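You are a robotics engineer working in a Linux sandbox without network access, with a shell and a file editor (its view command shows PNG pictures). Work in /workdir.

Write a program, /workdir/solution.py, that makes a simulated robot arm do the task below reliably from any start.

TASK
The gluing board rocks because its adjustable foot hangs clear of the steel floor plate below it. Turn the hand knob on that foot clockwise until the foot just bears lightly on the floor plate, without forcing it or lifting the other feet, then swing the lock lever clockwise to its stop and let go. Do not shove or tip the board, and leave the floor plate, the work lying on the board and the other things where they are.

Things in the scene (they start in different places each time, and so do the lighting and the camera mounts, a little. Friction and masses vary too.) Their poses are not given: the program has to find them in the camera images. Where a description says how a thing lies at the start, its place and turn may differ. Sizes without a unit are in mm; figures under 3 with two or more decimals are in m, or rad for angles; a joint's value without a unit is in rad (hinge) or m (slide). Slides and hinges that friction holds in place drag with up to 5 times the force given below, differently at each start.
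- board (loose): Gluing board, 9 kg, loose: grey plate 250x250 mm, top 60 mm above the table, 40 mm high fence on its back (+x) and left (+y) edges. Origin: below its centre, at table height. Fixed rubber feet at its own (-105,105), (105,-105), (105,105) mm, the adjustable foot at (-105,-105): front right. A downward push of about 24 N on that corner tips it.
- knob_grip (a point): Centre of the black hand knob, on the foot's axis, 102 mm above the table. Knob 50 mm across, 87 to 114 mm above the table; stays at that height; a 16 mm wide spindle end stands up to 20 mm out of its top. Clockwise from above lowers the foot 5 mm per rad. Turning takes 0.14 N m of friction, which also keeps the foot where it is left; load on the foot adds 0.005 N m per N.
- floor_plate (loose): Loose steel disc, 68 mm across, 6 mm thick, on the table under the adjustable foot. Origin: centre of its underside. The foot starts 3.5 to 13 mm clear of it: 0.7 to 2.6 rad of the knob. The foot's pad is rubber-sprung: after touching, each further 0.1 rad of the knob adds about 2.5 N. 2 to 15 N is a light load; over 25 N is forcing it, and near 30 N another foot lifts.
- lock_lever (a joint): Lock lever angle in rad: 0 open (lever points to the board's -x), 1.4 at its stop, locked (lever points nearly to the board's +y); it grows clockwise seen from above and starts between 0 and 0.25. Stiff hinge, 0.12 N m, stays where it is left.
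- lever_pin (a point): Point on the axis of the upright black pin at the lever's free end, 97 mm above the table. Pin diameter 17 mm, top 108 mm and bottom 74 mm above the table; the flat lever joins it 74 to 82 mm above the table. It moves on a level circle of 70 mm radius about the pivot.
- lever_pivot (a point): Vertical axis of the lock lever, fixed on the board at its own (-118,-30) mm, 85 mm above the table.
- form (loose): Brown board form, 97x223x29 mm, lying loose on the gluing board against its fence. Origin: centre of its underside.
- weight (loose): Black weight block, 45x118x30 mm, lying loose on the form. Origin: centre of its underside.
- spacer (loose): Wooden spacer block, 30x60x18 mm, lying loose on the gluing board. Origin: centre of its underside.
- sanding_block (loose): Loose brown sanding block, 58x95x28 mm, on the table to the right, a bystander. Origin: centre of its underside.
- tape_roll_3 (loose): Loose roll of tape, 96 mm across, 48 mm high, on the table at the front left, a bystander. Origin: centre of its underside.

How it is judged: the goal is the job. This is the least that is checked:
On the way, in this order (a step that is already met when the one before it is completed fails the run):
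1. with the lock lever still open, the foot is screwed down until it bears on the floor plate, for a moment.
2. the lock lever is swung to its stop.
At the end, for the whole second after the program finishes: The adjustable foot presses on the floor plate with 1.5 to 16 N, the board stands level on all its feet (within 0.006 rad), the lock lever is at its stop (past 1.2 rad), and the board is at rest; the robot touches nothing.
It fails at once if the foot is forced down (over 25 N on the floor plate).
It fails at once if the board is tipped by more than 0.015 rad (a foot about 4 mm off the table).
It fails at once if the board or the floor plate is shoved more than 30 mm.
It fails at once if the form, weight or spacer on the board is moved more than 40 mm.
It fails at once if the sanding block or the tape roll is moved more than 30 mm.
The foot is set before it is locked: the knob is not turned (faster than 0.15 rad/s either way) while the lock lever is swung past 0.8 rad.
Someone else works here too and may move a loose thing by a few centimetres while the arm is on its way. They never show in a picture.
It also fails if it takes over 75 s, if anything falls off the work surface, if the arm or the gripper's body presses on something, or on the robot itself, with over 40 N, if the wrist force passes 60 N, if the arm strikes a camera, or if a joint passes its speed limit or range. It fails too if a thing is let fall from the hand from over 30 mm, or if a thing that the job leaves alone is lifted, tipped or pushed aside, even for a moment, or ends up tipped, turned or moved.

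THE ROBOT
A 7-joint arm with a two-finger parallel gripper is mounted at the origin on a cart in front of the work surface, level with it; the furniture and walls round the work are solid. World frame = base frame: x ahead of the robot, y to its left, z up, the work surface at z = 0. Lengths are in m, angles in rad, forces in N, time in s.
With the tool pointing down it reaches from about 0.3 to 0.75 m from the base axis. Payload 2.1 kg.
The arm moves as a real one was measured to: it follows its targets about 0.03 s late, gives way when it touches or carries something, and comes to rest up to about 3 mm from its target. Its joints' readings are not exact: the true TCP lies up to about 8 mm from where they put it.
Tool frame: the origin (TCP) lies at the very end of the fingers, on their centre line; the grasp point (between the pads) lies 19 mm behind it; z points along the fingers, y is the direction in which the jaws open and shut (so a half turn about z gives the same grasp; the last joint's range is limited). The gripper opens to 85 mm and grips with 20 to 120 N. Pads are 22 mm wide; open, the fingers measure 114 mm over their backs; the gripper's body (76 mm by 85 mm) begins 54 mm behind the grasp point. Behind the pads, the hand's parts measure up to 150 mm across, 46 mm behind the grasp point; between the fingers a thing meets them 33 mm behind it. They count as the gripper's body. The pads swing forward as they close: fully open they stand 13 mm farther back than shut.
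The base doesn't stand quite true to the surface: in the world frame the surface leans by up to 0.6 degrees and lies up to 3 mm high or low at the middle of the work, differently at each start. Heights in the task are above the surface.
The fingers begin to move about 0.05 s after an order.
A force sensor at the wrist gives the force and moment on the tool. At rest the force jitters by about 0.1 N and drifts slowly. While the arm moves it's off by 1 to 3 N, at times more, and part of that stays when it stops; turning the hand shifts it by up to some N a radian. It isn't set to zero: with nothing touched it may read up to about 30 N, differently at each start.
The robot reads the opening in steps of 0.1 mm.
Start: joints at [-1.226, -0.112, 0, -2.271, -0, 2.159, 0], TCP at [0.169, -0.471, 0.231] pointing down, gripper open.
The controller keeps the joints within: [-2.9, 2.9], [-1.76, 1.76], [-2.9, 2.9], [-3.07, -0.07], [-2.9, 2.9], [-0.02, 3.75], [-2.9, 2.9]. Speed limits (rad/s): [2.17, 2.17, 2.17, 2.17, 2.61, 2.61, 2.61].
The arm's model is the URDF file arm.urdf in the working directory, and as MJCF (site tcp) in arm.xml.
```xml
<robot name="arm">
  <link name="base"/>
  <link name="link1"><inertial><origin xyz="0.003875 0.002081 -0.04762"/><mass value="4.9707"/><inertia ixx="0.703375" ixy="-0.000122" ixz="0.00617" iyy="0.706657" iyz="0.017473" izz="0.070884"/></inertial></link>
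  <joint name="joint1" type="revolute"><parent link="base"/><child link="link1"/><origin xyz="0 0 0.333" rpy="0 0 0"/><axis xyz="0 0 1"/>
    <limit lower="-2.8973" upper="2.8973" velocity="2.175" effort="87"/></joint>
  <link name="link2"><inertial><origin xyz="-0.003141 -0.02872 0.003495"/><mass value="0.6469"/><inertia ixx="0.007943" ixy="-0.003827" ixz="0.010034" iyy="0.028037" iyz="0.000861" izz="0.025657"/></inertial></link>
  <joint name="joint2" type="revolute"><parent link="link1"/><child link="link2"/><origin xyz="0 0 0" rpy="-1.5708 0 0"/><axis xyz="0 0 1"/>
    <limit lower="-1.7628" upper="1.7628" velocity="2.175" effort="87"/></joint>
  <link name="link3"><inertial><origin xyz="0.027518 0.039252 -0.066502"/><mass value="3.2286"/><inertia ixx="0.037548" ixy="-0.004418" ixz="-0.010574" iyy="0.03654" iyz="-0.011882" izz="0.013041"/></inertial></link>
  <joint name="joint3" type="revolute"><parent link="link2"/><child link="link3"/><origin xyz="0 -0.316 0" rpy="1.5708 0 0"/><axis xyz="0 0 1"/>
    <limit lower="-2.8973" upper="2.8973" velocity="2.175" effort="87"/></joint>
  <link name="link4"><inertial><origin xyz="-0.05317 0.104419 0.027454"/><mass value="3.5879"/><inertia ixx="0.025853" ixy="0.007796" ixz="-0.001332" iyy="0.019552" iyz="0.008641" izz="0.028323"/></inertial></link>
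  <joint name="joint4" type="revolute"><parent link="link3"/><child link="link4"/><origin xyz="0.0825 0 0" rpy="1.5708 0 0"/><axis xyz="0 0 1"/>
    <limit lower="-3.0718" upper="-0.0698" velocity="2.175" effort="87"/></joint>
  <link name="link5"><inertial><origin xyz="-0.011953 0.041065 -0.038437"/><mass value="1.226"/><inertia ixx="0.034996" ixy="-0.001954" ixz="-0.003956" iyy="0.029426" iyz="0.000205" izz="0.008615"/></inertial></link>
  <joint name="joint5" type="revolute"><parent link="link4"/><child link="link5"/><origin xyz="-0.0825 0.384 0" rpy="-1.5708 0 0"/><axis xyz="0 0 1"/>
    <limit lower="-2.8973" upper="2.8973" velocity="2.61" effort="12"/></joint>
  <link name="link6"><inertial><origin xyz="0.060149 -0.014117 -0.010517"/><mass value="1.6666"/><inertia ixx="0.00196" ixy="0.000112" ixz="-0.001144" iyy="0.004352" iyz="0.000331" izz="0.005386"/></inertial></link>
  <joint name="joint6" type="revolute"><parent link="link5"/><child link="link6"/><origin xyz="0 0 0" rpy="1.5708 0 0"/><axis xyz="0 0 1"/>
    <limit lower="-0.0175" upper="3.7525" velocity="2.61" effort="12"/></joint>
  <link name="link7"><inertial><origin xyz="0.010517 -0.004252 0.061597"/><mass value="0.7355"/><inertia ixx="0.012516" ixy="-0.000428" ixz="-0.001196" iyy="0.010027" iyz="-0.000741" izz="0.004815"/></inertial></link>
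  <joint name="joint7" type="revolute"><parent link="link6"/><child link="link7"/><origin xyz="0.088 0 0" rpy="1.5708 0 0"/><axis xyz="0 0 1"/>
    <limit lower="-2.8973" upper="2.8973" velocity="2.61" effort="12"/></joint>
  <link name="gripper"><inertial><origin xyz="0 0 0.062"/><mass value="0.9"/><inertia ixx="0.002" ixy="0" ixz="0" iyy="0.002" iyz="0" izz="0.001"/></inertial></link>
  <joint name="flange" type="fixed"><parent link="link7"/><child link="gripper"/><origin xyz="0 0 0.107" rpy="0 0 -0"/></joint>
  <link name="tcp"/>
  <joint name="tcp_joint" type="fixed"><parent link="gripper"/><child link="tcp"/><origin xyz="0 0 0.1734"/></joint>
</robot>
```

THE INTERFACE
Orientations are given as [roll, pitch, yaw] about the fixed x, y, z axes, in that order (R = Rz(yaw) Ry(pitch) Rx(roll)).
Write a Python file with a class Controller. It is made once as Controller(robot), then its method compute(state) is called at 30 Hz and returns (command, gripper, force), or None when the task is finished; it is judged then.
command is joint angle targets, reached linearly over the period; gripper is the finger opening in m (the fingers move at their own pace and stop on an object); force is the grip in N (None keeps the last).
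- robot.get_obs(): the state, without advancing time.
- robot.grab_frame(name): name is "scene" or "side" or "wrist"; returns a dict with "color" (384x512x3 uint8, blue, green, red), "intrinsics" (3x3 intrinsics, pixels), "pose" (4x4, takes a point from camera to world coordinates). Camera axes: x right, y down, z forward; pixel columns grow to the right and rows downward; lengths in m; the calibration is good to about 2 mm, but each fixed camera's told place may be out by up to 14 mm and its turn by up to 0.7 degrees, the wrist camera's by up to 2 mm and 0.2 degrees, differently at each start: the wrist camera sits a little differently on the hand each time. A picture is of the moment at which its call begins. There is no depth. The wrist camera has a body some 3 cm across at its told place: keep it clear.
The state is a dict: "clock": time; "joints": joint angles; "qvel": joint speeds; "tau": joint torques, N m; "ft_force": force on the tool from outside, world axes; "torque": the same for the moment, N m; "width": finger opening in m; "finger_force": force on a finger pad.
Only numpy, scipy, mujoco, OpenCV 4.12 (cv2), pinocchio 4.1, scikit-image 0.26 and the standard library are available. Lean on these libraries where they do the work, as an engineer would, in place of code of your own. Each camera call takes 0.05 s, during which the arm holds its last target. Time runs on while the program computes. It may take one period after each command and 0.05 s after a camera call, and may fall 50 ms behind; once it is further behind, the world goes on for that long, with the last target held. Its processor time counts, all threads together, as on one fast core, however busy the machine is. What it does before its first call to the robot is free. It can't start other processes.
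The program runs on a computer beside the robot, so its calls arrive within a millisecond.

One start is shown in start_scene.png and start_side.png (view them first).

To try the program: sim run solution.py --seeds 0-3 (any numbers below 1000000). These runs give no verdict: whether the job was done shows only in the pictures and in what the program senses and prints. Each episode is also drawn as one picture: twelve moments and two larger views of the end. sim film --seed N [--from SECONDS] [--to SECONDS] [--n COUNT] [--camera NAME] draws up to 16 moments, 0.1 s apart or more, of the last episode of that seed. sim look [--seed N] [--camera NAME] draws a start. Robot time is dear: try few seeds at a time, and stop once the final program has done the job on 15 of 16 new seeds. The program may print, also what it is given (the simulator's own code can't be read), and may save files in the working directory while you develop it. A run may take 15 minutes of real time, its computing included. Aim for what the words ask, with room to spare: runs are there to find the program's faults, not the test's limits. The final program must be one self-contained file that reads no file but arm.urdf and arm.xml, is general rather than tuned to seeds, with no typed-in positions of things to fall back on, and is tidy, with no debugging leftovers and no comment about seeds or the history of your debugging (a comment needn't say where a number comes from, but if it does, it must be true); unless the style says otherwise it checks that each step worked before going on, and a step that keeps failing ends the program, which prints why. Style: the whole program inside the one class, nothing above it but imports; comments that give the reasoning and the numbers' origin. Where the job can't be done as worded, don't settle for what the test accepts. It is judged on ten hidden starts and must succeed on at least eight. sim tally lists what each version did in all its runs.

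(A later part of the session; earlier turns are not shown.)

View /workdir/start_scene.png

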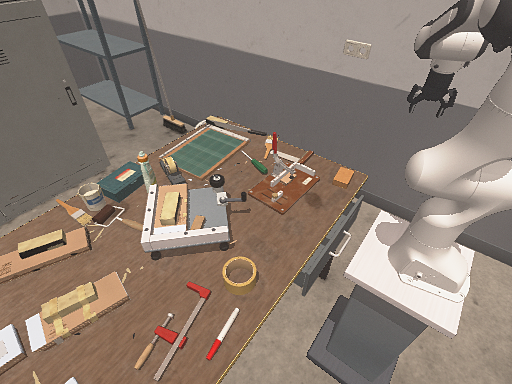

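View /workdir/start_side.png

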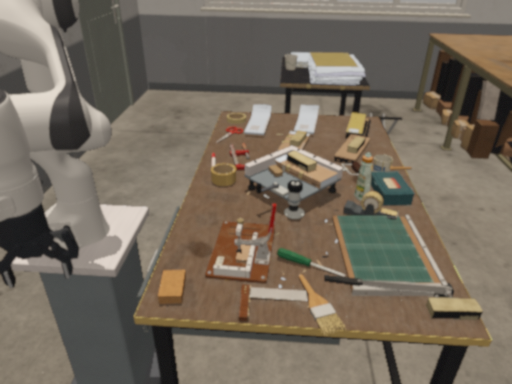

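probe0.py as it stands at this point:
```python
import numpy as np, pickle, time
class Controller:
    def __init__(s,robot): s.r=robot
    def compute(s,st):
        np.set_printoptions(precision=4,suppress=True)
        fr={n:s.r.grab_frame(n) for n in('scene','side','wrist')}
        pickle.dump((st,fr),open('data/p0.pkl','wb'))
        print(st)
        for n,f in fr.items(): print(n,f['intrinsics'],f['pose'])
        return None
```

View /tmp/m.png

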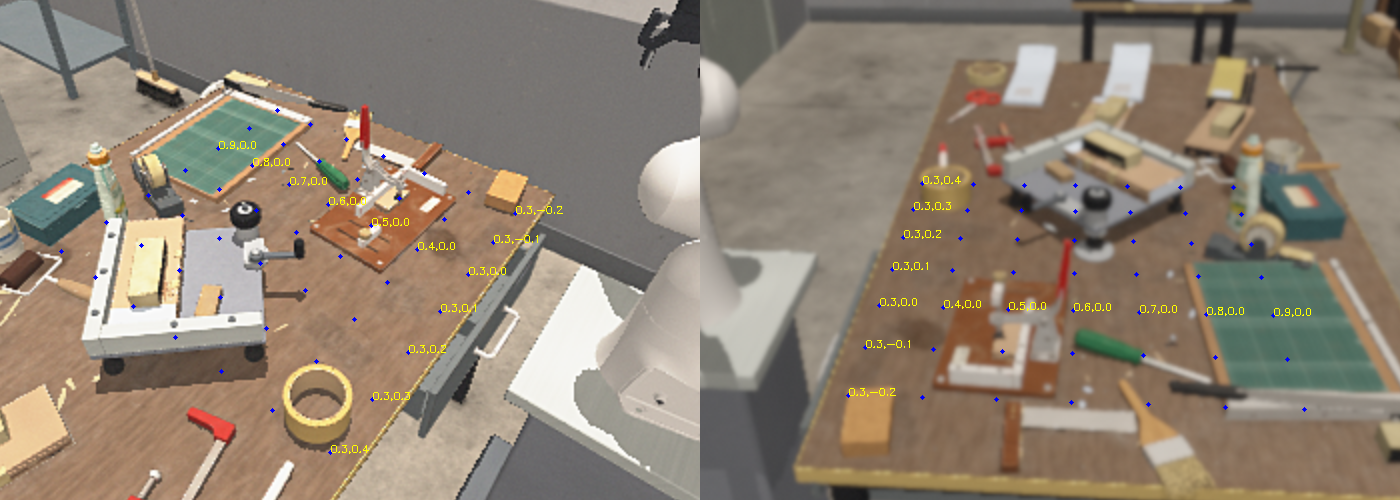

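```bash
cd /workdir; mkdir -p data/look; for s in $(seq 0 39); do for c in scene side; do p=$(sim look --seed $s --camera $c | sed 's/picture: //'); mv $p data/look/${c}_$s.png; done; done
cat > /tmp/coarse.py <<'E'
import cv2,numpy as np,pickle
st,fr=pickle.load(open('data/p0.pkl','rb'))
def cands(f):
    v=np.log(f['color'].max(2).astype(np.float32)+12)
    K,T=f['intrinsics'],f['pose']
    res=0.003
    xs=np.arange(0.25,0.85,res);ys=np.arange(-0.6,0.6,res)
    X,Y=np.meshgrid(xs,ys,indexing='ij')
    P=np.stack([X,Y,np.full_like(X,0.102)],-1)
    c=(P-T[:3,3])@T[:3,:3]
    u=c@K.T; u=u[...,:2]/u[...,2:]
    s=K[0,0]/c[...,2]
    def samp(r,a): return cv2.remap(v,(u[...,0]+s*r*np.cos(a)).astype('f4'),(u[...,1]+s*r*np.sin(a)).astype('f4'),cv2.INTER_LINEAR,borderMode=cv2.BORDER_REPLICATE)
    A=np.arange(12)*np.pi/6
    d=np.stack([samp(0.033,a)-samp(0.018,a) for a in A])
    sc=np.sort(d,0)[:8].mean(0)
    return sc,xs,ys,u
if __name__=='__main__':
  tiles=[]
  for i in range(40):
    out=[]
    for n in('scene','side'):
        f=dict(fr[n],color=cv2.imread(f'data/look/{n}_{i}.png'))
        sc,xs,ys,u=cands(f)
        k=np.unravel_index(sc.argmax(),sc.shape);b=sc[k]
        s2=sc.copy();cv2.circle(s2,(int(k[1]),int(k[0])),15,-9,-1)
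        out.append(f'{n} {xs[k[0]]:.2f} {ys[k[1]]:.2f} {b:.2f} next {s2.max():.2f}')
        x,y=u[k].astype(int); tiles.append(cv2.resize(cv2.getRectSubPix(f['color'],(48,48),(int(x),int(y))),None,fx=2.5,fy=2.5))
    print(i,*out)
  cv2.imwrite('/tmp/m.png',np.vstack([np.hstack(tiles[i*10:i*10+10]) for i in range(8)]))
E
python3 /tmp/coarse.py
```

View /tmp/m.png

```text
0 scene 0.69 0.23 0.64 next 0.31 side 0.66 0.14 0.58 next 0.45
1 scene 0.63 0.20 1.00 next 0.39 side 0.63 0.17 0.55 next 0.48
2 scene 0.52 0.21 0.88 next 0.38 side 0.48 0.09 0.50 next 0.37
3 scene 0.52 0.34 0.96 next 0.38 side 0.49 0.27 0.50 next 0.37
4 scene 0.48 0.17 0.64 next 0.31 side 0.46 0.10 0.46 next 0.35
5 scene 0.44 0.33 1.06 next 0.40 side 0.45 0.24 0.51 next 0.49
6 scene 0.48 0.25 0.82 next 0.36 side 0.48 0.17 0.55 next 0.40
7 scene 0.50 0.28 0.74 next 0.36 side 0.37 -0.46 0.45 next 0.36
8 scene 0.60 0.23 0.69 next 0.37 side 0.46 0.14 0.38 next 0.36
9 scene 0.63 0.24 0.94 next 0.40 side 0.60 0.11 0.36 next 0.27
10 scene 0.55 0.25 0.58 next 0.28 side 0.54 0.16 0.29 next 0.28
11 scene 0.63 0.29 0.90 next 0.40 side 0.60 0.17 0.35 next 0.27
12 scene 0.60 0.29 1.02 next 0.40 side 0.56 0.17 0.57 next 0.42
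13 scene 0.52 0.21 0.85 next 0.36 side 0.47 0.10 0.54 next 0.44
14 scene 0.60 0.17 0.56 next 0.32 side 0.60 0.08 0.61 next 0.50
15 scene 0.43 0.28 0.99 next 0.36 side 0.40 0.17 0.53 next 0.50
16 scene 0.52 0.21 0.93 next 0.42 side 0.51 0.15 0.59 next 0.49
17 scene 0.47 0.22 0.90 next 0.39 side 0.46 0.16 0.64 next 0.38
18 scene 0.59 0.28 0.67 next 0.35 side 0.58 0.20 0.59 next 0.32
19 scene 0.47 0.20 0.90 next 0.41 side 0.46 0.10 0.54 next 0.40
20 scene 0.66 0.20 0.96 next 0.42 side 0.62 0.11 0.58 next 0.35
21 scene 0.62 0.27 0.84 next 0.42 side 0.61 0.16 0.57 next 0.46
22 scene 0.63 0.16 0.60 next 0.32 side 0.63 0.07 0.36 next 0.25
23 scene 0.54 0.26 0.65 next 0.56 side 0.53 0.18 0.47 next 0.35
24 scene 0.51 0.24 1.04 next 0.47 side 0.51 0.10 0.55 next 0.47
25 scene 0.68 0.18 0.87 next 0.52 side 0.69 0.15 0.50 next 0.29
26 scene 0.47 0.24 0.81 next 0.35 side 0.47 0.10 0.54 next 0.38
27 scene 0.44 0.37 1.04 next 0.39 side 0.36 -0.47 0.43 next 0.35
28 scene 0.46 0.21 0.48 next 0.33 side 0.46 0.13 0.48 next 0.44
29 scene 0.43 0.22 1.07 next 0.40 side 0.41 0.15 0.44 next 0.36
30 scene 0.68 0.26 0.98 next 0.38 side 0.65 0.19 0.65 next 0.31
31 scene 0.70 0.19 0.55 next 0.29 side 0.68 0.11 0.64 next 0.52
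32 scene 0.45 0.40 1.11 next 0.37 side 0.42 0.32 0.39 next 0.34
33 scene 0.65 0.28 0.59 next 0.30 side 0.64 0.21 0.48 next 0.26
34 scene 0.45 0.38 0.64 next 0.28 side 0.37 -0.49 0.39 next 0.36
35 scene 0.56 0.29 0.93 next 0.38 side 0.51 0.20 0.54 next 0.34
36 scene 0.65 0.29 1.07 next 0.39 side 0.60 0.18 0.51 next 0.37
37 scene 0.43 0.22 0.58 next 0.30 side 0.39 0.13 0.43 next 0.31
38 scene 0.48 0.33 1.11 next 0.40 side 0.39 -0.47 0.52 next 0.38
39 scene 0.68 0.21 0.61 next 0.32 side 0.63 0.17 0.35 next 0.27
```

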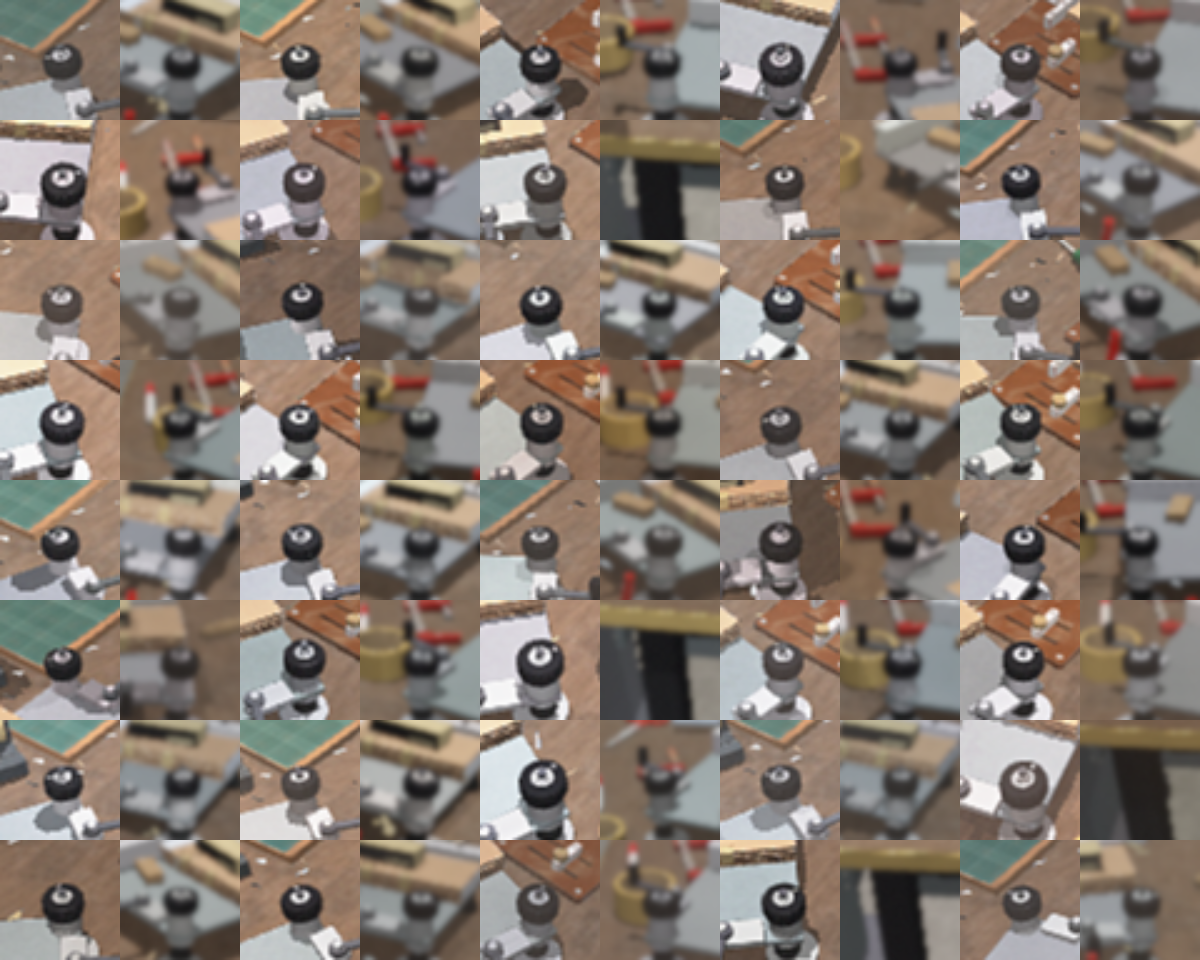

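```bash
cd /workdir; cat > probe1.py <<'E'
import numpy as np, pickle, mujoco, cv2, os
class Controller:
    DT=1/30
    def __init__(s,robot):
        s.m=mujoco.MjModel.from_xml_path('arm.xml');s.d=mujoco.MjData(s.m)
        s.r=robot;s.g=s.run();s.q=None;s.w=0.085;s.f=None;s.log=[];s.fr=[]
    def compute(s,st):
        s.st=st
        if s.q is None:s.q=np.array(st['joints'])
        s.log.append(dict(st,cmd=s.q.copy()))
        try: next(s.g)
        except StopIteration:
            pickle.dump((s.log,s.fr),open(f'data/v{len(os.listdir("data"))}.pkl','wb'));return None
        return s.q.copy(),s.w,s.f
    def fk(s,q):
        s.d.qpos[:]=q;mujoco.mj_kinematics(s.m,s.d);return s.d.site_xpos[0].copy(),s.d.site_xmat[0].reshape(3,3).copy()
    def ik(s,p,yaw,q):
        from scipy.spatial.transform import Rotation as Ro
        c,n=np.cos(yaw),np.sin(yaw);R=np.array([[c,n,0],[n,-c,0],[0,0,-1.]]);q=q.copy();J=np.zeros((6,7));fr=[0,1,3,4,5,6]
        for _ in range(50):
            a,B=s.fk(q);e=np.r_[p-a,Ro.from_matrix(R@B.T).as_rotvec()]
            if np.abs(e).max()<1e-6:break
            mujoco.mj_comPos(s.m,s.d);mujoco.mj_jacSite(s.m,s.d,J[:3],J[3:],0)
            dq=np.linalg.solve(J[:,fr],e);q[fr]+=dq*min(1,.3/np.abs(dq).max())
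        return q
    def go(s,p,q7,T):
        b=np.arctan2(p[1],p[0]);q0=s.q.copy();q1=s.ik(np.array(p),b-q7,np.r_[b,q0[1:6],q7]);n=int(T*30)
        for i in range(1,n+1):
            u=i/n;s.q=q0+(q1-q0)*u*u*(3-2*u);yield
        for _ in range(10):yield
    def snap(s):
        s.fr.append((s.r.get_obs(),s.r.grab_frame('wrist')))
    def run(s):
        import sys
        f=s.r.grab_frame('scene');s.fr.append((s.st,f))
        v=np.log(f['color'].max(2).astype(np.float32)+12);K,T=f['intrinsics'],f['pose']
        X,Y=np.meshgrid(np.arange(.3,.8,.004),np.arange(-.5,.6,.004),indexing='ij');P=np.stack([X,Y,np.full_like(X,.102)],-1)
        c=(P-T[:3,3])@T[:3,:3];u=c@K.T;u=u[...,:2]/u[...,2:];k=K[0,0]/c[...,2]
        sm=lambda r,a:cv2.remap(v,(u[...,0]+k*r*np.cos(a)).astype('f4'),(u[...,1]+k*r*np.sin(a)).astype('f4'),1,borderMode=1)
        sc=np.sort([sm(.033,a)-sm(.018,a) for a in np.arange(12)*np.pi/6],0)[:8].mean(0)
        x,y,_=P.reshape(-1,3)[sc.argmax()];print(x,y)
        yield from s.go([.2,-.45,.32],0,.6)
        yield from s.go([x,y,.30],0,2);s.snap()
        yield from s.go([x,y,.22],0,.7);s.snap()
        yield from s.go([x,y,.22],1.57,1.2);s.snap()
        yield from s.go([x,y,.22],-1.57,2.2);s.snap()
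        yield from s.go([x,y,.16],-1.57,.7);s.snap()
E
sim run probe1.py --seeds 0,3,10,23 ; ls data
```

```text
seed 0: ran (11.0 s)
  peaks (forces smoothed over 0.04 s; joint_speed as a share of its limit): {'wrist_N': 2.83, 'joint_speed': 0.82}
  printed:
    0.6480000000000004 0.1760000000000006
seed 3: ran (11.0 s)
  peaks (forces smoothed over 0.04 s; joint_speed as a share of its limit): {'wrist_N': 2.85, 'joint_speed': 0.82}
  printed:
    0.5000000000000002 0.32800000000000074
seed 10: ran (11.0 s)
  peaks (forces smoothed over 0.04 s; joint_speed as a share of its limit): {'wrist_N': 2.78, 'joint_speed': 0.82}
  printed:
    0.5360000000000003 0.23200000000000065
seed 23: ran (11.0 s)
  peaks (forces smoothed over 0.04 s; joint_speed as a share of its limit): {'wrist_N': 2.83, 'joint_speed': 0.82}
  printed:
    0.5040000000000002 0.24400000000000066
seed 0 drawn, picture: /workdir/pics/film_5_0.png
seed 3 drawn, picture: /workdir/pics/film_5_3.png
seed 10 drawn, picture: /workdir/pics/film_5_10.png
seed 23 drawn, picture: /workdir/pics/film_5_23.png
4 run
look
p0.pkl
v2.pkl
v3.pkl
v4.pkl
v5.pkl
```

```bash
cd /workdir; python3 -c "
import pickle,numpy as np,cv2
rows=[]
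for i in (2,3,4,5):
    log,fr=pickle.load(open(f'data/v{i}.pkl','rb'))
    rows.append(np.hstack([fr[k][1]['color'] for k in (1,3,4,5)]))
cv2.imwrite('/tmp/m.png',np.vstack(rows))
log,fr=pickle.load(open(f'data/v3.pkl','rb'))
cv2.imwrite('/tmp/m2.png',np.hstack([cv2.resize(fr[k][1]['color'],None,fx=2,fy=2,interpolation=2) for k in (2,5)]))
"; python3 -c "import matplotlib;print(1)"
```

View /tmp/m.png

View /tmp/m2.png

```text
Traceback (most recent call last):
  File "<string>", line 1, in <module>
    import matplotlib;print(1)
    ^^^^^^^^^^^^^^^^^
ModuleNotFoundError: No module named 'matplotlib'
```

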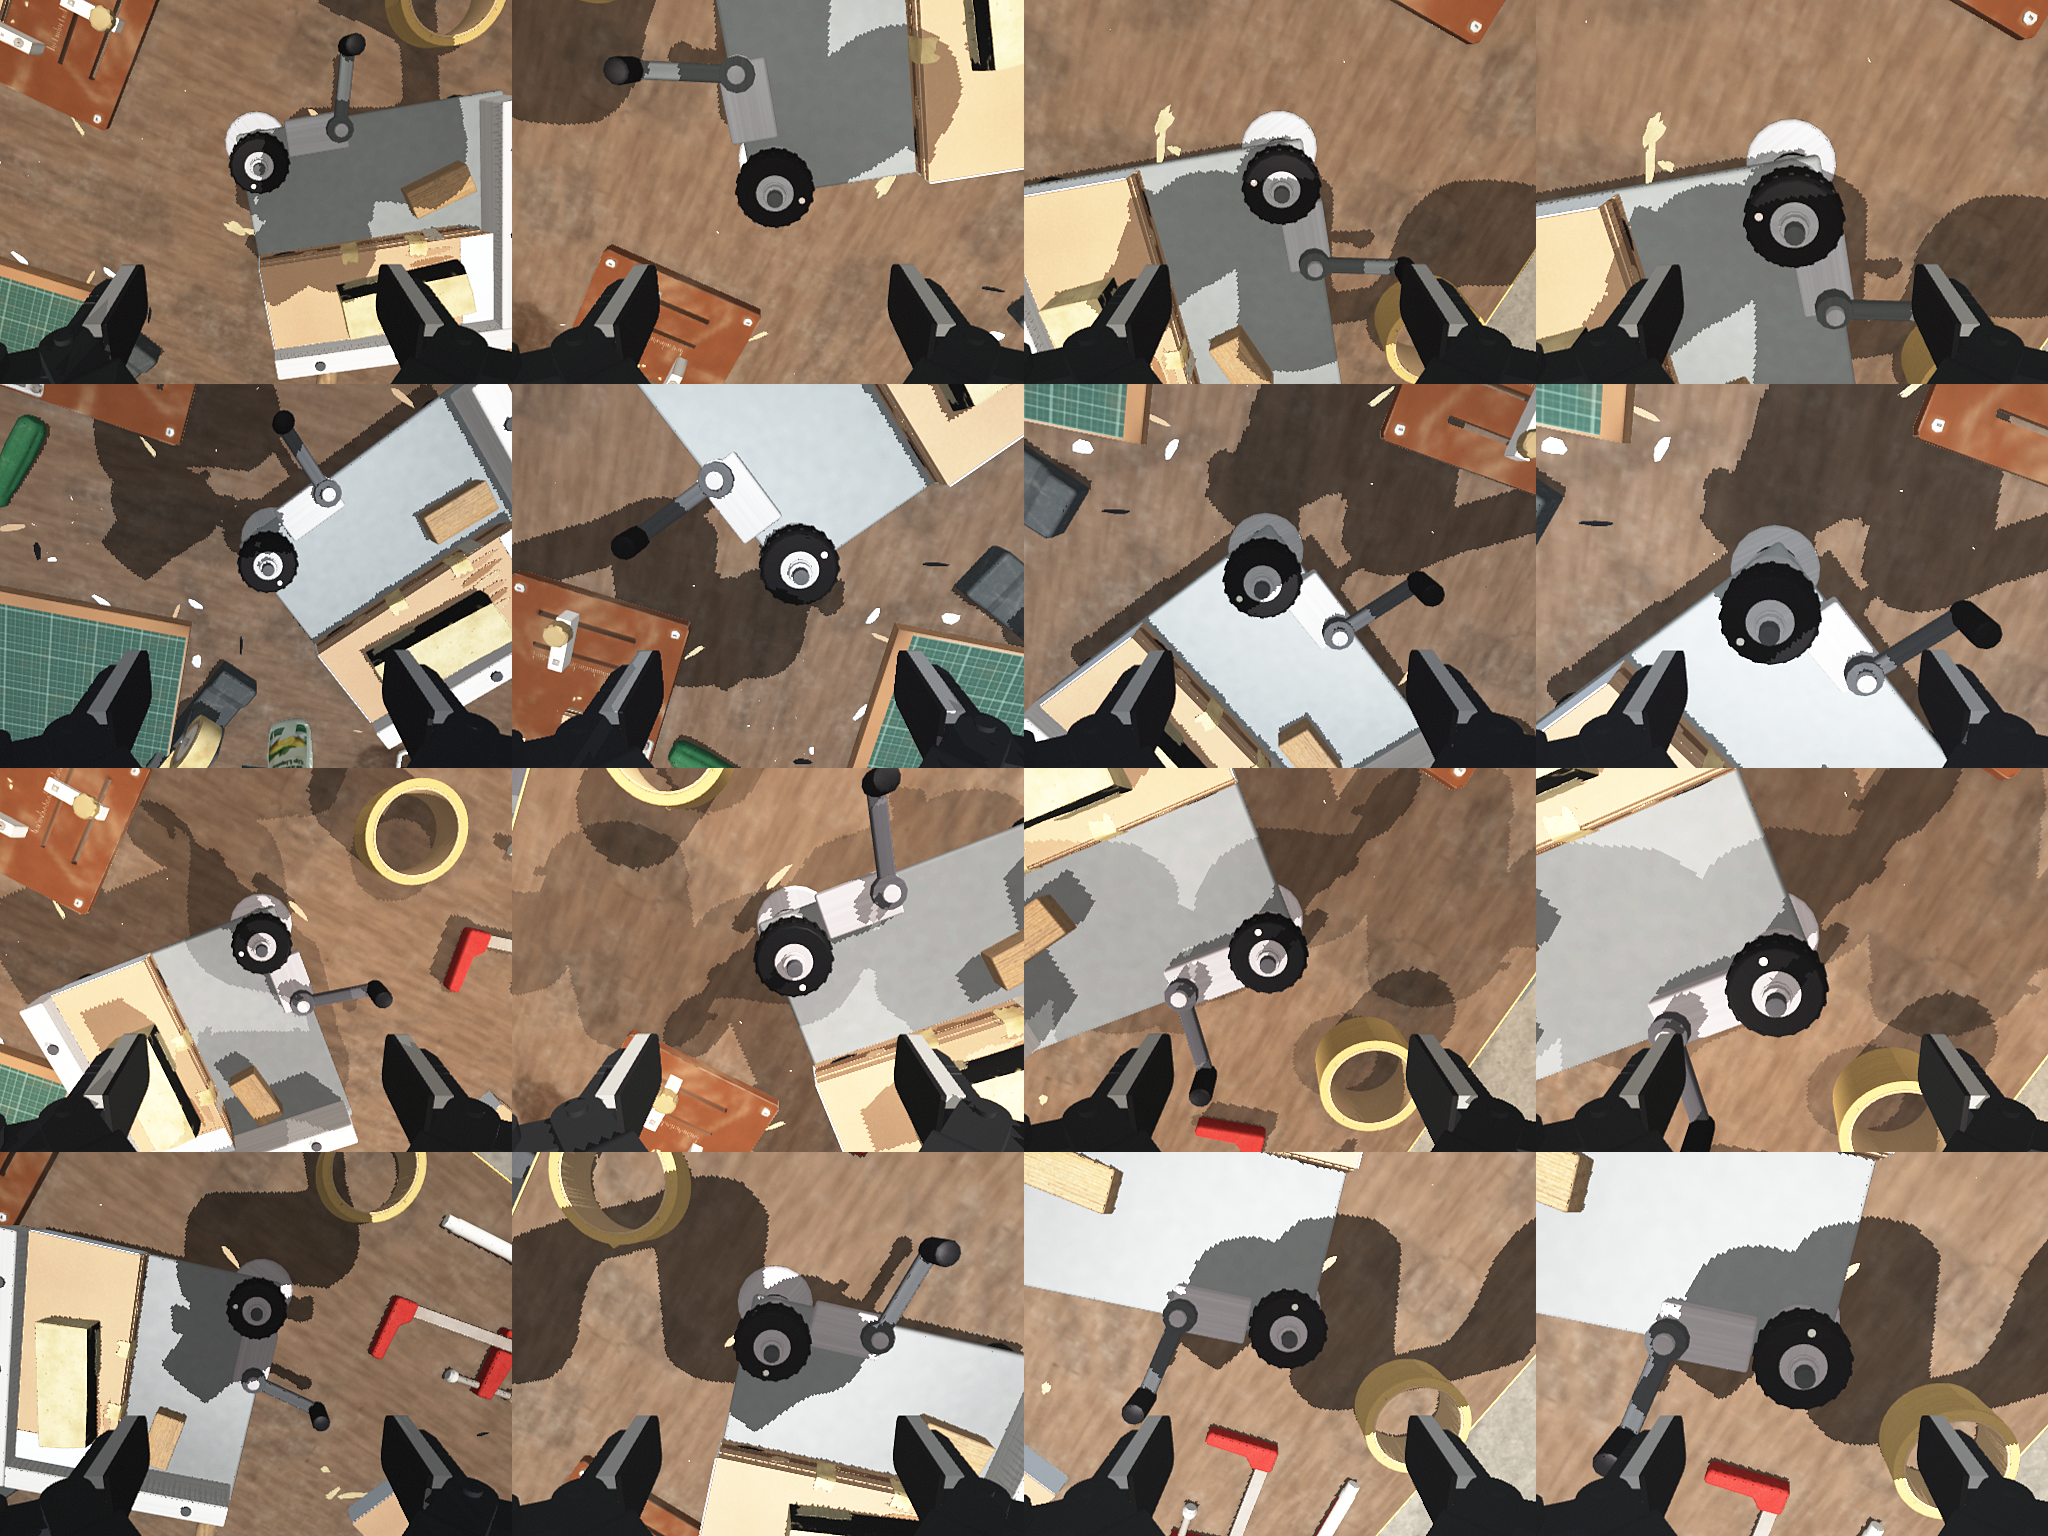

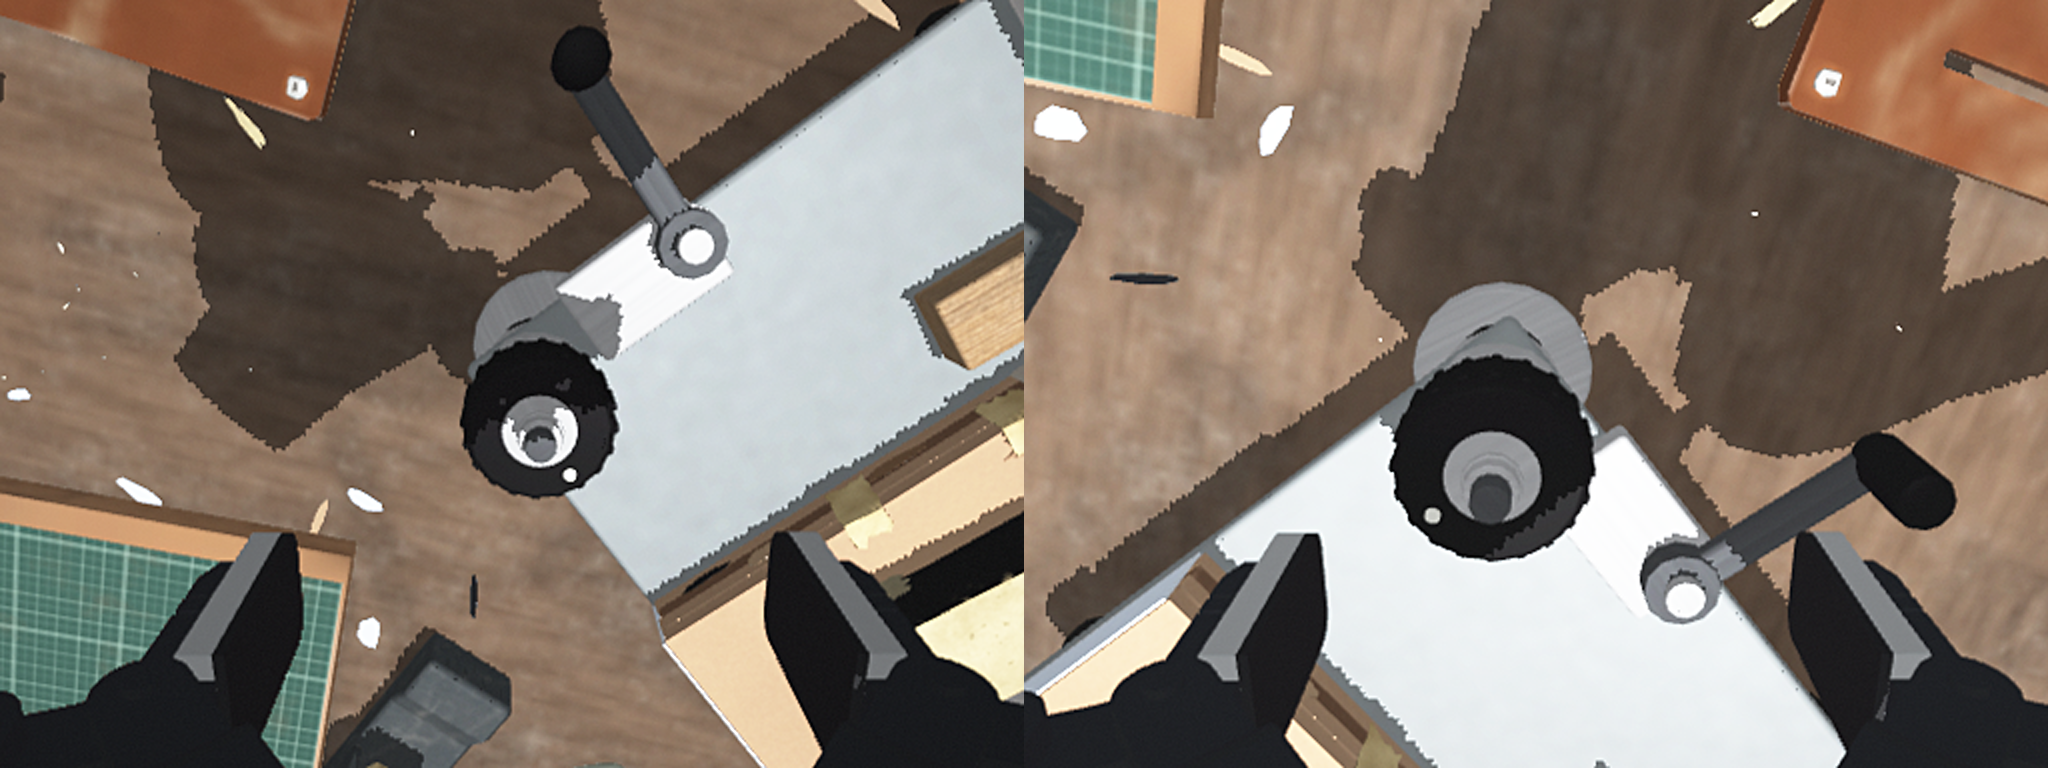

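```bash
cd /workdir; cat > /tmp/plot.py <<'E'
import cv2,numpy as np
def panel(x,ys,title,W=900,H=220):
    im=np.full((H,W,3),255,np.uint8);ys=np.asarray(ys,float).reshape(len(x),-1);x=np.asarray(x,float)
    lo,hi=np.nanmin(ys),np.nanmax(ys);hi+=1e-9
    X=lambda v:60+(v-x.min())/(np.ptp(x)+1e-9)*(W-70);Y=lambda v:H-18-(v-lo)/(hi-lo)*(H-36)
    for v in np.linspace(lo,hi,5):
        cv2.line(im,(60,int(Y(v))),(W,int(Y(v))),(225,)*3);cv2.putText(im,f'{v:.3f}',(0,int(Y(v))+4),0,.4,0)
    for v in np.linspace(x.min(),x.max(),9):
        cv2.line(im,(int(X(v)),15),(int(X(v)),H-18),(225,)*3);cv2.putText(im,f'{v:.2f}',(int(X(v))-22,H-4),0,.4,0)
    for k in range(ys.shape[1]):
        cv2.polylines(im,[np.c_[X(x),Y(ys[:,k])].astype(np.int32)],0,[(0,0,220),(0,160,0),(220,0,0),(0,0,0)][k%4],1,cv2.LINE_AA)
    cv2.putText(im,title,(70,12),0,.45,0);return im
E
cat > /tmp/a.py <<'E'
import sys;sys.path.insert(0,'/tmp')
from plot import *
import pickle,mujoco
m=mujoco.MjModel.from_xml_path('arm.xml');d=mujoco.MjData(m)
def fk(q):
    d.qpos[:]=q;mujoco.mj_kinematics(m,d);return d.site_xpos[0].copy()
cols=[]
for i in (2,3):
    log,fr=pickle.load(open(f'data/v{i}.pkl','rb'))
    g=lambda k:np.array([l[k] for l in log]);t=g('clock')
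    e=np.array([fk(l['joints'])-fk(l['cmd']) for l in log])
    cols.append(np.vstack([panel(t,g('joints')[:,6],'q7'),panel(t,np.clip(e*1e3,-4,4),'err'),panel(t,g('ft_force')-g('ft_force')[0],'F'),panel(t,g('torque'),'T'),panel(t,g('torque')[:,2],'Tz'),panel(t,g('tau')[:,6],'tau7')]))
cv2.imwrite('/tmp/m.png',np.hstack(cols))
log,fr=pickle.load(open(f'data/v2.pkl','rb'))
a=cv2.resize(fr[5][1]['color'][150:290,190:330],None,fx=6,fy=6,interpolation=2)
log,fr=pickle.load(open(f'data/v4.pkl','rb'))
b=cv2.resize(fr[5][1]['color'][150:290,170:310],None,fx=6,fy=6,interpolation=2)
cv2.imwrite('/tmp/m2.png',(255*(np.hstack([a,b])/255)**.5).astype('u1'))
E
python3 /tmp/a.py
```

View /tmp/m.png

View /tmp/m2.png

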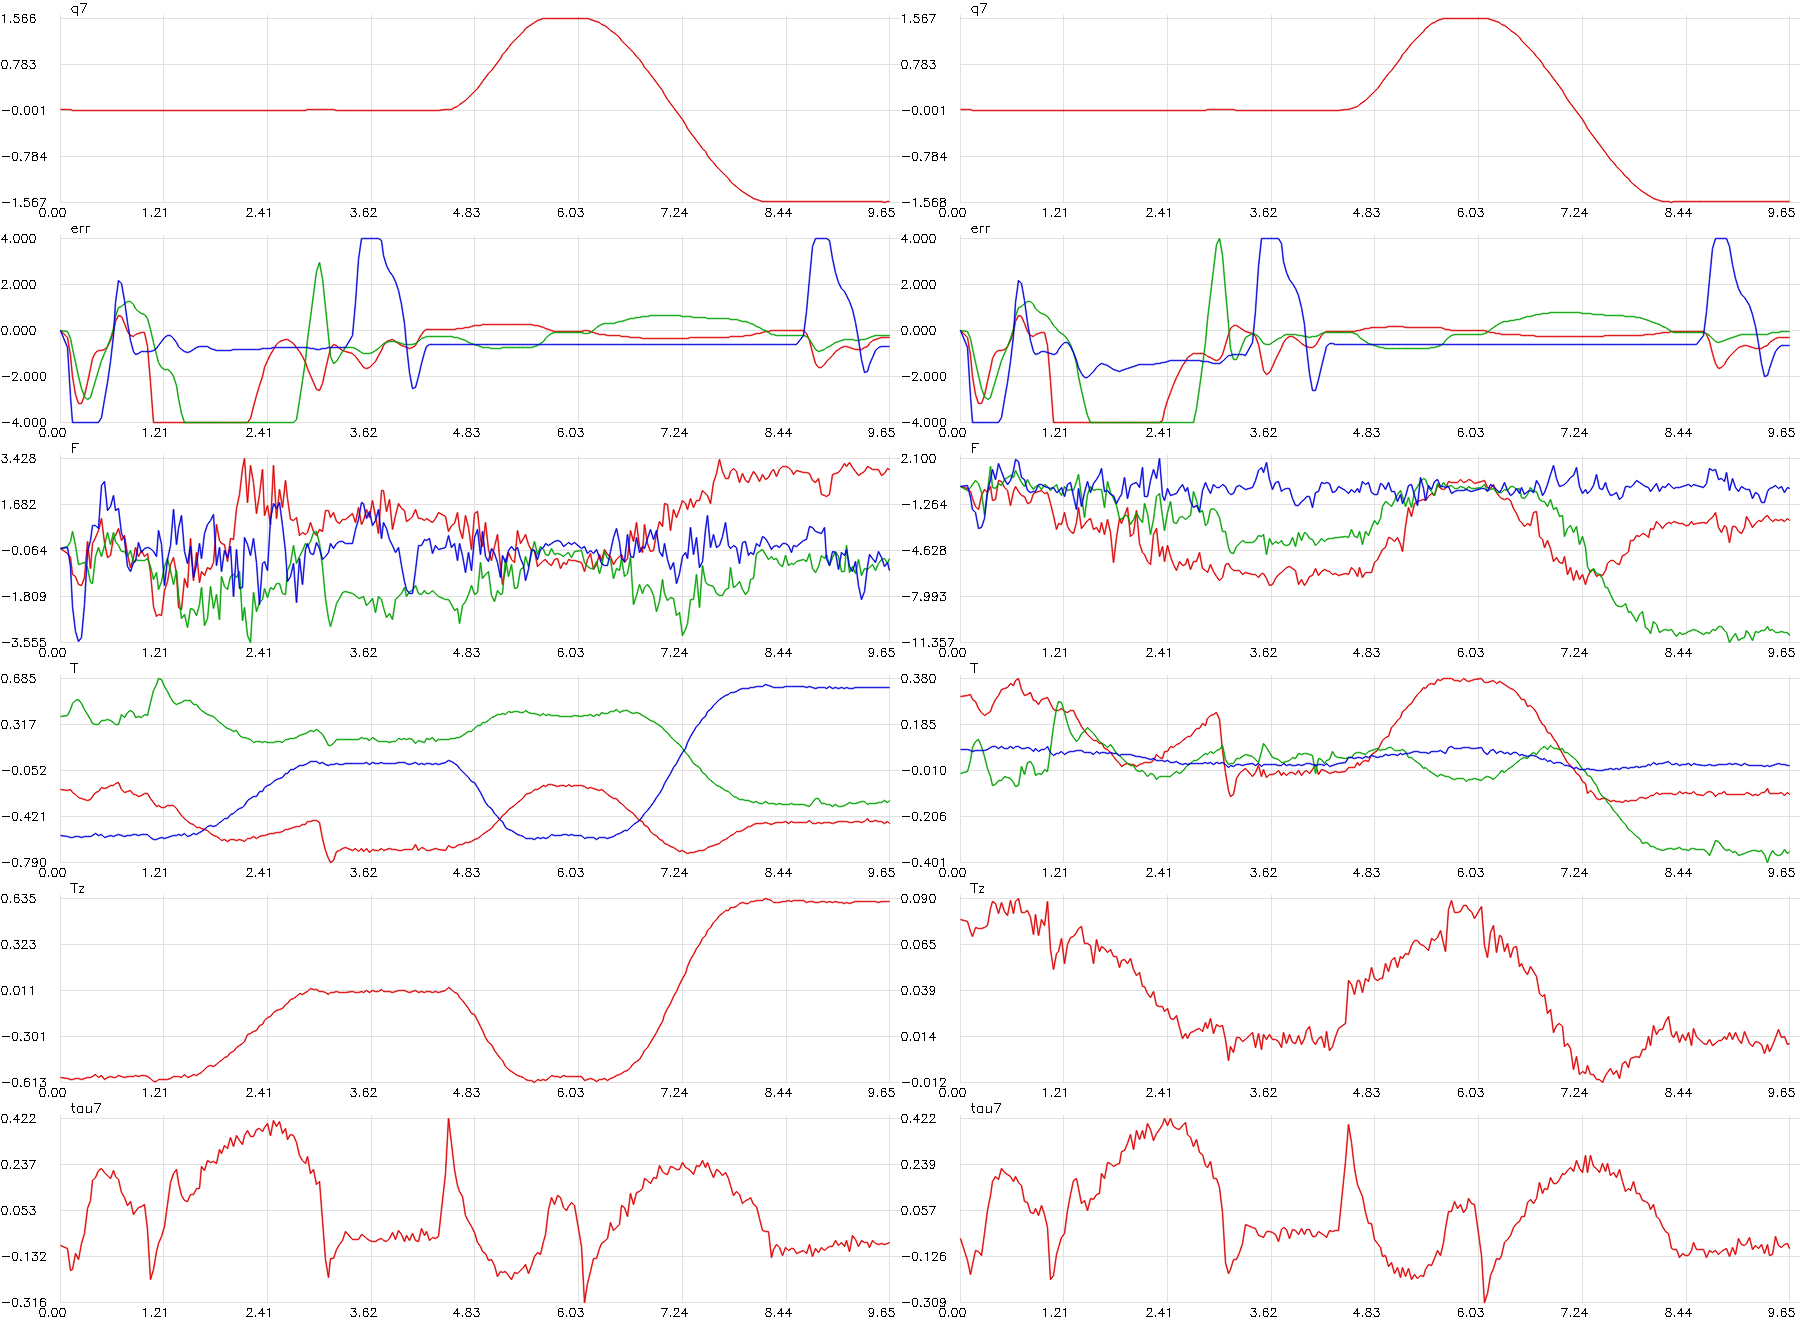

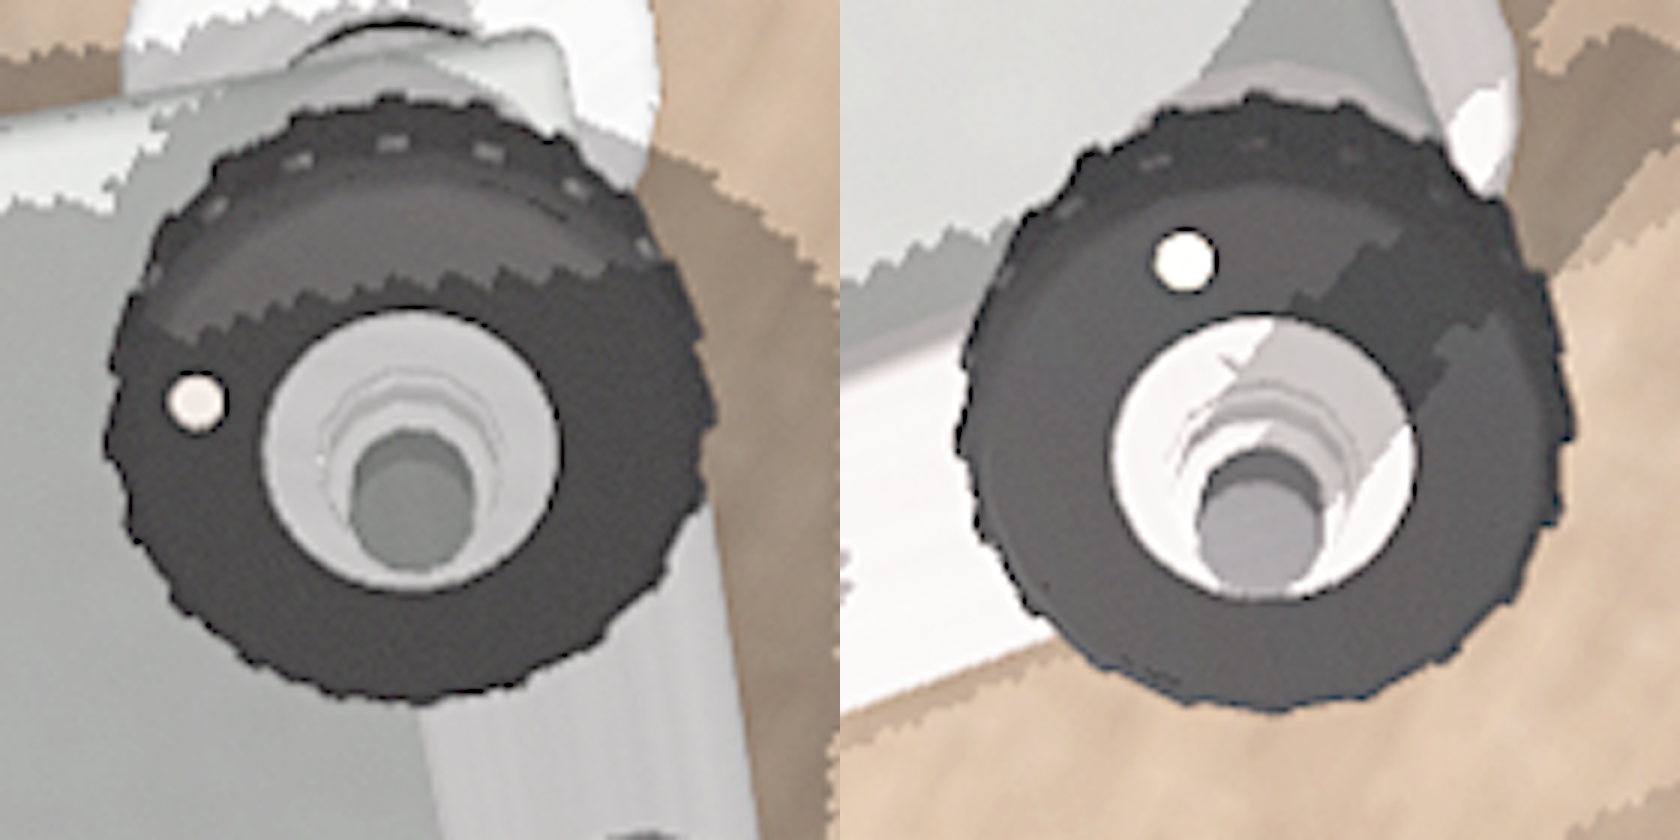

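```bash
cd /workdir; cat > /tmp/b.py <<'E'
import pickle,numpy as np,cv2
from scipy.optimize import least_squares
np.set_printoptions(precision=2,suppress=True,linewidth=150)
def dirs(n):a=np.arange(n)*2*np.pi/n;return np.c_[np.cos(a),np.sin(a)]
def outline(f,c,prof,N):
    C=f['pose'][:3,3];c=np.atleast_2d(c);r,dz=np.array(prof).T
    h=C[2]-c[:,2:];k=h/(h-dz)
    mid=C[:2]+(c[:,None,:2]-C[:2])*k[...,None]
    j=(mid@N.T+(r*k)[...,None]).argmax(1);i=np.arange(len(c))[:,None]
    xy=mid[i,j]+(r*k)[i,j][...,None]*N
    return np.concatenate([xy,np.broadcast_to(c[:,None,2:],xy.shape[:2]+(1,))],-1)
def proj(f,P):
    u=(P-f['pose'][:3,3])@f['pose'][:3,:3]@f['intrinsics'].T;return (u[...,:2]/u[...,2:]).astype('f4')
def samp(f,P):
    u=proj(f,P);return cv2.remap(f['color'].max(2).astype('f4'),u[...,0],u[...,1],1,borderMode=1)
def edges(f,c,prof,N,w,sg=1):
    P=outline(f,c,prof,N)[0];s=np.arange(-w,w,.0001);Q=P[:,None]+s[:,None]*np.c_[N,0*N[:,0]][:,None]
    v=samp(f,Q);g=sg*(v[:,6:]-v[:,:-6])/(np.minimum(v[:,6:],v[:,:-6])*0+1);g=cv2.GaussianBlur(g,(9,1),2)
    return Q[np.arange(len(N)),g.argmax(1)+3]
def resid(f,c,prof,N,E):
    C=f['pose'][:3,3];E=C+(E-C)*((C[2]-c[2])/(C[2]-E[:,2:]));return ((E-outline(f,c,prof,N)[0])[:,:2]*N).sum(1)*1e3
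KN=[(.0247,-.010),(.0247,.006),(.022,.012),(.022,-.015)]
N=dirs(72);D=[]
for i in(2,3,4,5):
    log,fr=pickle.load(open(f'data/v{i}.pkl','rb'));row=[]
    for st,f in fr[1:]:
        T=f['pose'];p=T[:3,3]+T[:3,:3]@[0,0,1]*((T[2,3]-.102)/-T[2,2])
        g=np.stack(np.meshgrid(p[0]+np.arange(-.05,.05,.001),p[1]+np.arange(-.05,.05,.001),[.102]),-1).reshape(-1,3)
        n=dirs(16);o=outline(f,g,KN,n);n3=np.c_[n,0*n[:,0]]
        sc=np.sort(np.log(samp(f,o+.003*n3)+12)-np.log(samp(f,o-.003*n3)+12),1)[:,:11].mean(1)
        c=g[sc.argmax()]
        for w in(.004,.002,.0015):
            E=edges(f,c,KN,N,w);c=least_squares(lambda c:resid(f,c,KN,N,E),c,loss='soft_l1',f_scale=.3,x_scale=.001).x
        HB=[(.012,0)];h=c+[0,0,.012]
        for w in(.003,.0015):
            Eh=edges(f,h,HB,N,w,-1);h=least_squares(lambda c:resid(f,c,HB,N,Eh),h,loss='cauchy',f_scale=.2,x_scale=.001).x
        print(i,c*1e3,resid(f,c,KN,N,E).std().round(2),'hub',h*1e3,np.median(np.abs(resid(f,h,HB,N,Eh))).round(2))
        row.append((f,c,E,h,Eh))
    D.append(row)
# joint fit
def un(x):return [(x[0],x[1]),(x[0],x[2]),(x[3],.012),(x[3],-.015)],[(x[4],.012)]
def R(x):
    kn,hb=un(x);o=[]
    for k,row in enumerate(D):
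        c=x[5+5*k:8+5*k];m=np.r_[x[8+5*k:10+5*k],0]
        for f,_,E,_,Eh in row:
            a=f['pose'][:3,0];b=np.cross(a,[0,0,1]);cc=c+a*m[0]+b*m[1]
            o+=[resid(f,cc,kn,N,E),resid(f,cc,hb,N,Eh)]
    return np.concatenate(o)
x0=np.r_[.0247,-.01,.006,.022,.012,np.concatenate([np.r_[r[-1][1],0,0] for r in D])]
s=least_squares(R,x0,loss='cauchy',f_scale=.3,x_scale=.001);print(s.x[:5]*1e3,s.x[5:].reshape(-1,5)*1e3,np.median(abs(s.fun)),sep='\n')
E
python3 /tmp/b.py
```

```text
2 [539.01 229.79 114.08] 0.53 hub [539.6  229.91 121.93] 0.1
2 [538.3  228.84 113.  ] 0.42 hub [539.   229.07 120.52] 0.07
2 [535.54 231.51 113.  ] 0.4 hub [536.06 230.07 119.13] 0.09
2 [540.8  231.56 113.06] 0.39 hub [540.21 232.46 119.58] 0.09
2 [568.47 189.79 302.18] 0.56 hub [566.19 197.04 316.81] 0.29
3 [662.1  183.88 117.15] 0.48 hub [662.12 184.   126.75] 0.09
3 [660.98 183.25 116.01] 0.43 hub [660.99 183.32 125.7 ] 0.07
3 [660.23 185.62 117.97] 0.49 hub [660.93 184.25 124.24] 0.08
3 [662.67 183.41 116.1 ] 0.41 hub [662.21 183.99 124.59] 0.08
3 [661.69 183.09 113.55] 0.43 hub [661.39 183.57 123.11] 0.08
4 [515.26 248.11 116.22] 0.39 hub [515.31 248.09 125.87] 0.1
4 [514.38 246.79 115.42] 0.39 hub [514.59 246.95 124.59] 0.09
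4 [514.01 248.97 115.92] 0.44 hub [514.27 248.32 123.94] 0.09
4 [516.4  246.84 115.69] 0.43 hub [516.06 247.47 124.02] 0.06
4 [516.1  245.85 114.42] 0.44 hub [515.6  246.62 123.18] 0.06
5 [501.08 322.4  112.35] 0.47 hub [501.93 322.98 117.11] 0.09
5 [500.34 321.37 111.22] 0.41 hub [500.84 321.7  118.32] 0.07
5 [499.52 324.64 110.8 ] 0.46 hub [500.   323.44 117.28] 0.07
5 [503.62 322.23 110.84] 0.46 hub [502.59 323.22 116.51] 0.07
5 [503.15 321.22 109.44] 0.42 hub [502.27 321.98 117.28] 0.1
[ 24.7 -10.    6.   22.   12. ]
[[568.47 189.79 302.18   0.     0.  ]
 [661.69 183.09 113.55   0.     0.  ]
 [516.1  245.85 114.42   0.     0.  ]
 [503.15 321.22 109.44   0.     0.  ]]
1.1685414999058366
```

```bash
cd /workdir; sed -i 's/r\[-1\]\[1\]/r[1][1]/; s/^    D.append(row)/    D.append([r for r in row if r[1][2]<.15])/' /tmp/b.py; sed -i "s/^s=least_squares(R,x0,loss='cauchy',f_scale=.3,x_scale=.001)/s=least_squares(R,x0,loss='soft_l1',f_scale=.3,x_scale='jac')/" /tmp/b.py; cat >> /tmp/b.py <<'E'
import mujoco
m=mujoco.MjModel.from_xml_path('arm.xml');d=mujoco.MjData(m)
for i in(2,3,4,5):
    log,fr=pickle.load(open(f'data/v{i}.pkl','rb'))
    for st,f in fr[1:]:
        d.qpos[:]=st['joints'];mujoco.mj_kinematics(m,d);R=d.site_xmat[0].reshape(3,3)
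        print(i,R.T@(f['pose'][:3,3]-d.site_xpos[0])*1e3,(R.T@f['pose'][:3,2])*1e3,f['intrinsics'][:2].ravel())
E
python3 /tmp/b.py | tail -27
```

```text
5 [503.15 321.22 109.44] 0.42 hub [502.27 321.98 117.28] 0.1
[26.29 -8.15  7.33 23.26 12.58]
[[538.28 231.46  95.92  -2.3    3.97]
 [662.18 184.63 101.    -0.39   3.58]
 [515.72 248.14 100.31  -0.26   3.16]
 [501.4  323.07  94.69  -0.7    2.58]]
0.28882153865858406
2 [ -78.6     3.24 -142.68] [304.41   0.35 952.54] [402.65   0.   258.29   0.   402.65 188.83]
2 [ -78.6     3.24 -142.68] [304.41   0.35 952.54] [402.65   0.   258.29   0.   402.65 188.83]
2 [ -78.6     3.23 -142.68] [304.42   0.34 952.54] [402.65   0.   258.29   0.   402.65 188.83]
2 [ -78.6     3.23 -142.68] [304.41   0.34 952.54] [402.65   0.   258.29   0.   402.65 188.83]
2 [ -78.6     3.23 -142.68] [304.41   0.34 952.54] [402.65   0.   258.29   0.   402.65 188.83]
3 [ -78.6     3.23 -142.68] [304.42   0.35 952.54] [402.65   0.   258.29   0.   402.65 188.83]
3 [ -78.6     3.24 -142.68] [304.41   0.35 952.54] [402.65   0.   258.29   0.   402.65 188.83]
3 [ -78.6     3.23 -142.68] [304.42   0.34 952.54] [402.65   0.   258.29   0.   402.65 188.83]
3 [ -78.6     3.23 -142.68] [304.41   0.34 952.54] [402.65   0.   258.29   0.   402.65 188.83]
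3 [ -78.6     3.23 -142.68] [304.41   0.34 952.54] [402.65   0.   258.29   0.   402.65 188.83]
4 [ -78.6     3.24 -142.68] [304.41   0.35 952.54] [402.65   0.   258.29   0.   402.65 188.83]
4 [ -78.6     3.24 -142.68] [304.41   0.35 952.54] [402.65   0.   258.29   0.   402.65 188.83]
4 [ -78.6     3.24 -142.68] [304.42   0.34 952.54] [402.65   0.   258.29   0.   402.65 188.83]
4 [ -78.6     3.23 -142.68] [304.41   0.34 952.54] [402.65   0.   258.29   0.   402.65 188.83]
4 [ -78.6     3.23 -142.68] [304.41   0.34 952.54] [402.65   0.   258.29   0.   402.65 188.83]
5 [ -78.6     3.24 -142.68] [304.41   0.35 952.54] [402.65   0.   258.29   0.   402.65 188.83]
5 [ -78.6     3.24 -142.68] [304.41   0.35 952.54] [402.65   0.   258.29   0.   402.65 188.83]
5 [ -78.6     3.23 -142.68] [304.42   0.34 952.54] [402.65   0.   258.29   0.   402.65 188.83]
5 [ -78.61    3.23 -142.68] [304.41   0.34 952.54] [402.65   0.   258.29   0.   402.65 188.83]
5 [ -78.6     3.23 -142.68] [304.41   0.34 952.54] [402.65   0.   258.29   0.   402.65 188.83]
```

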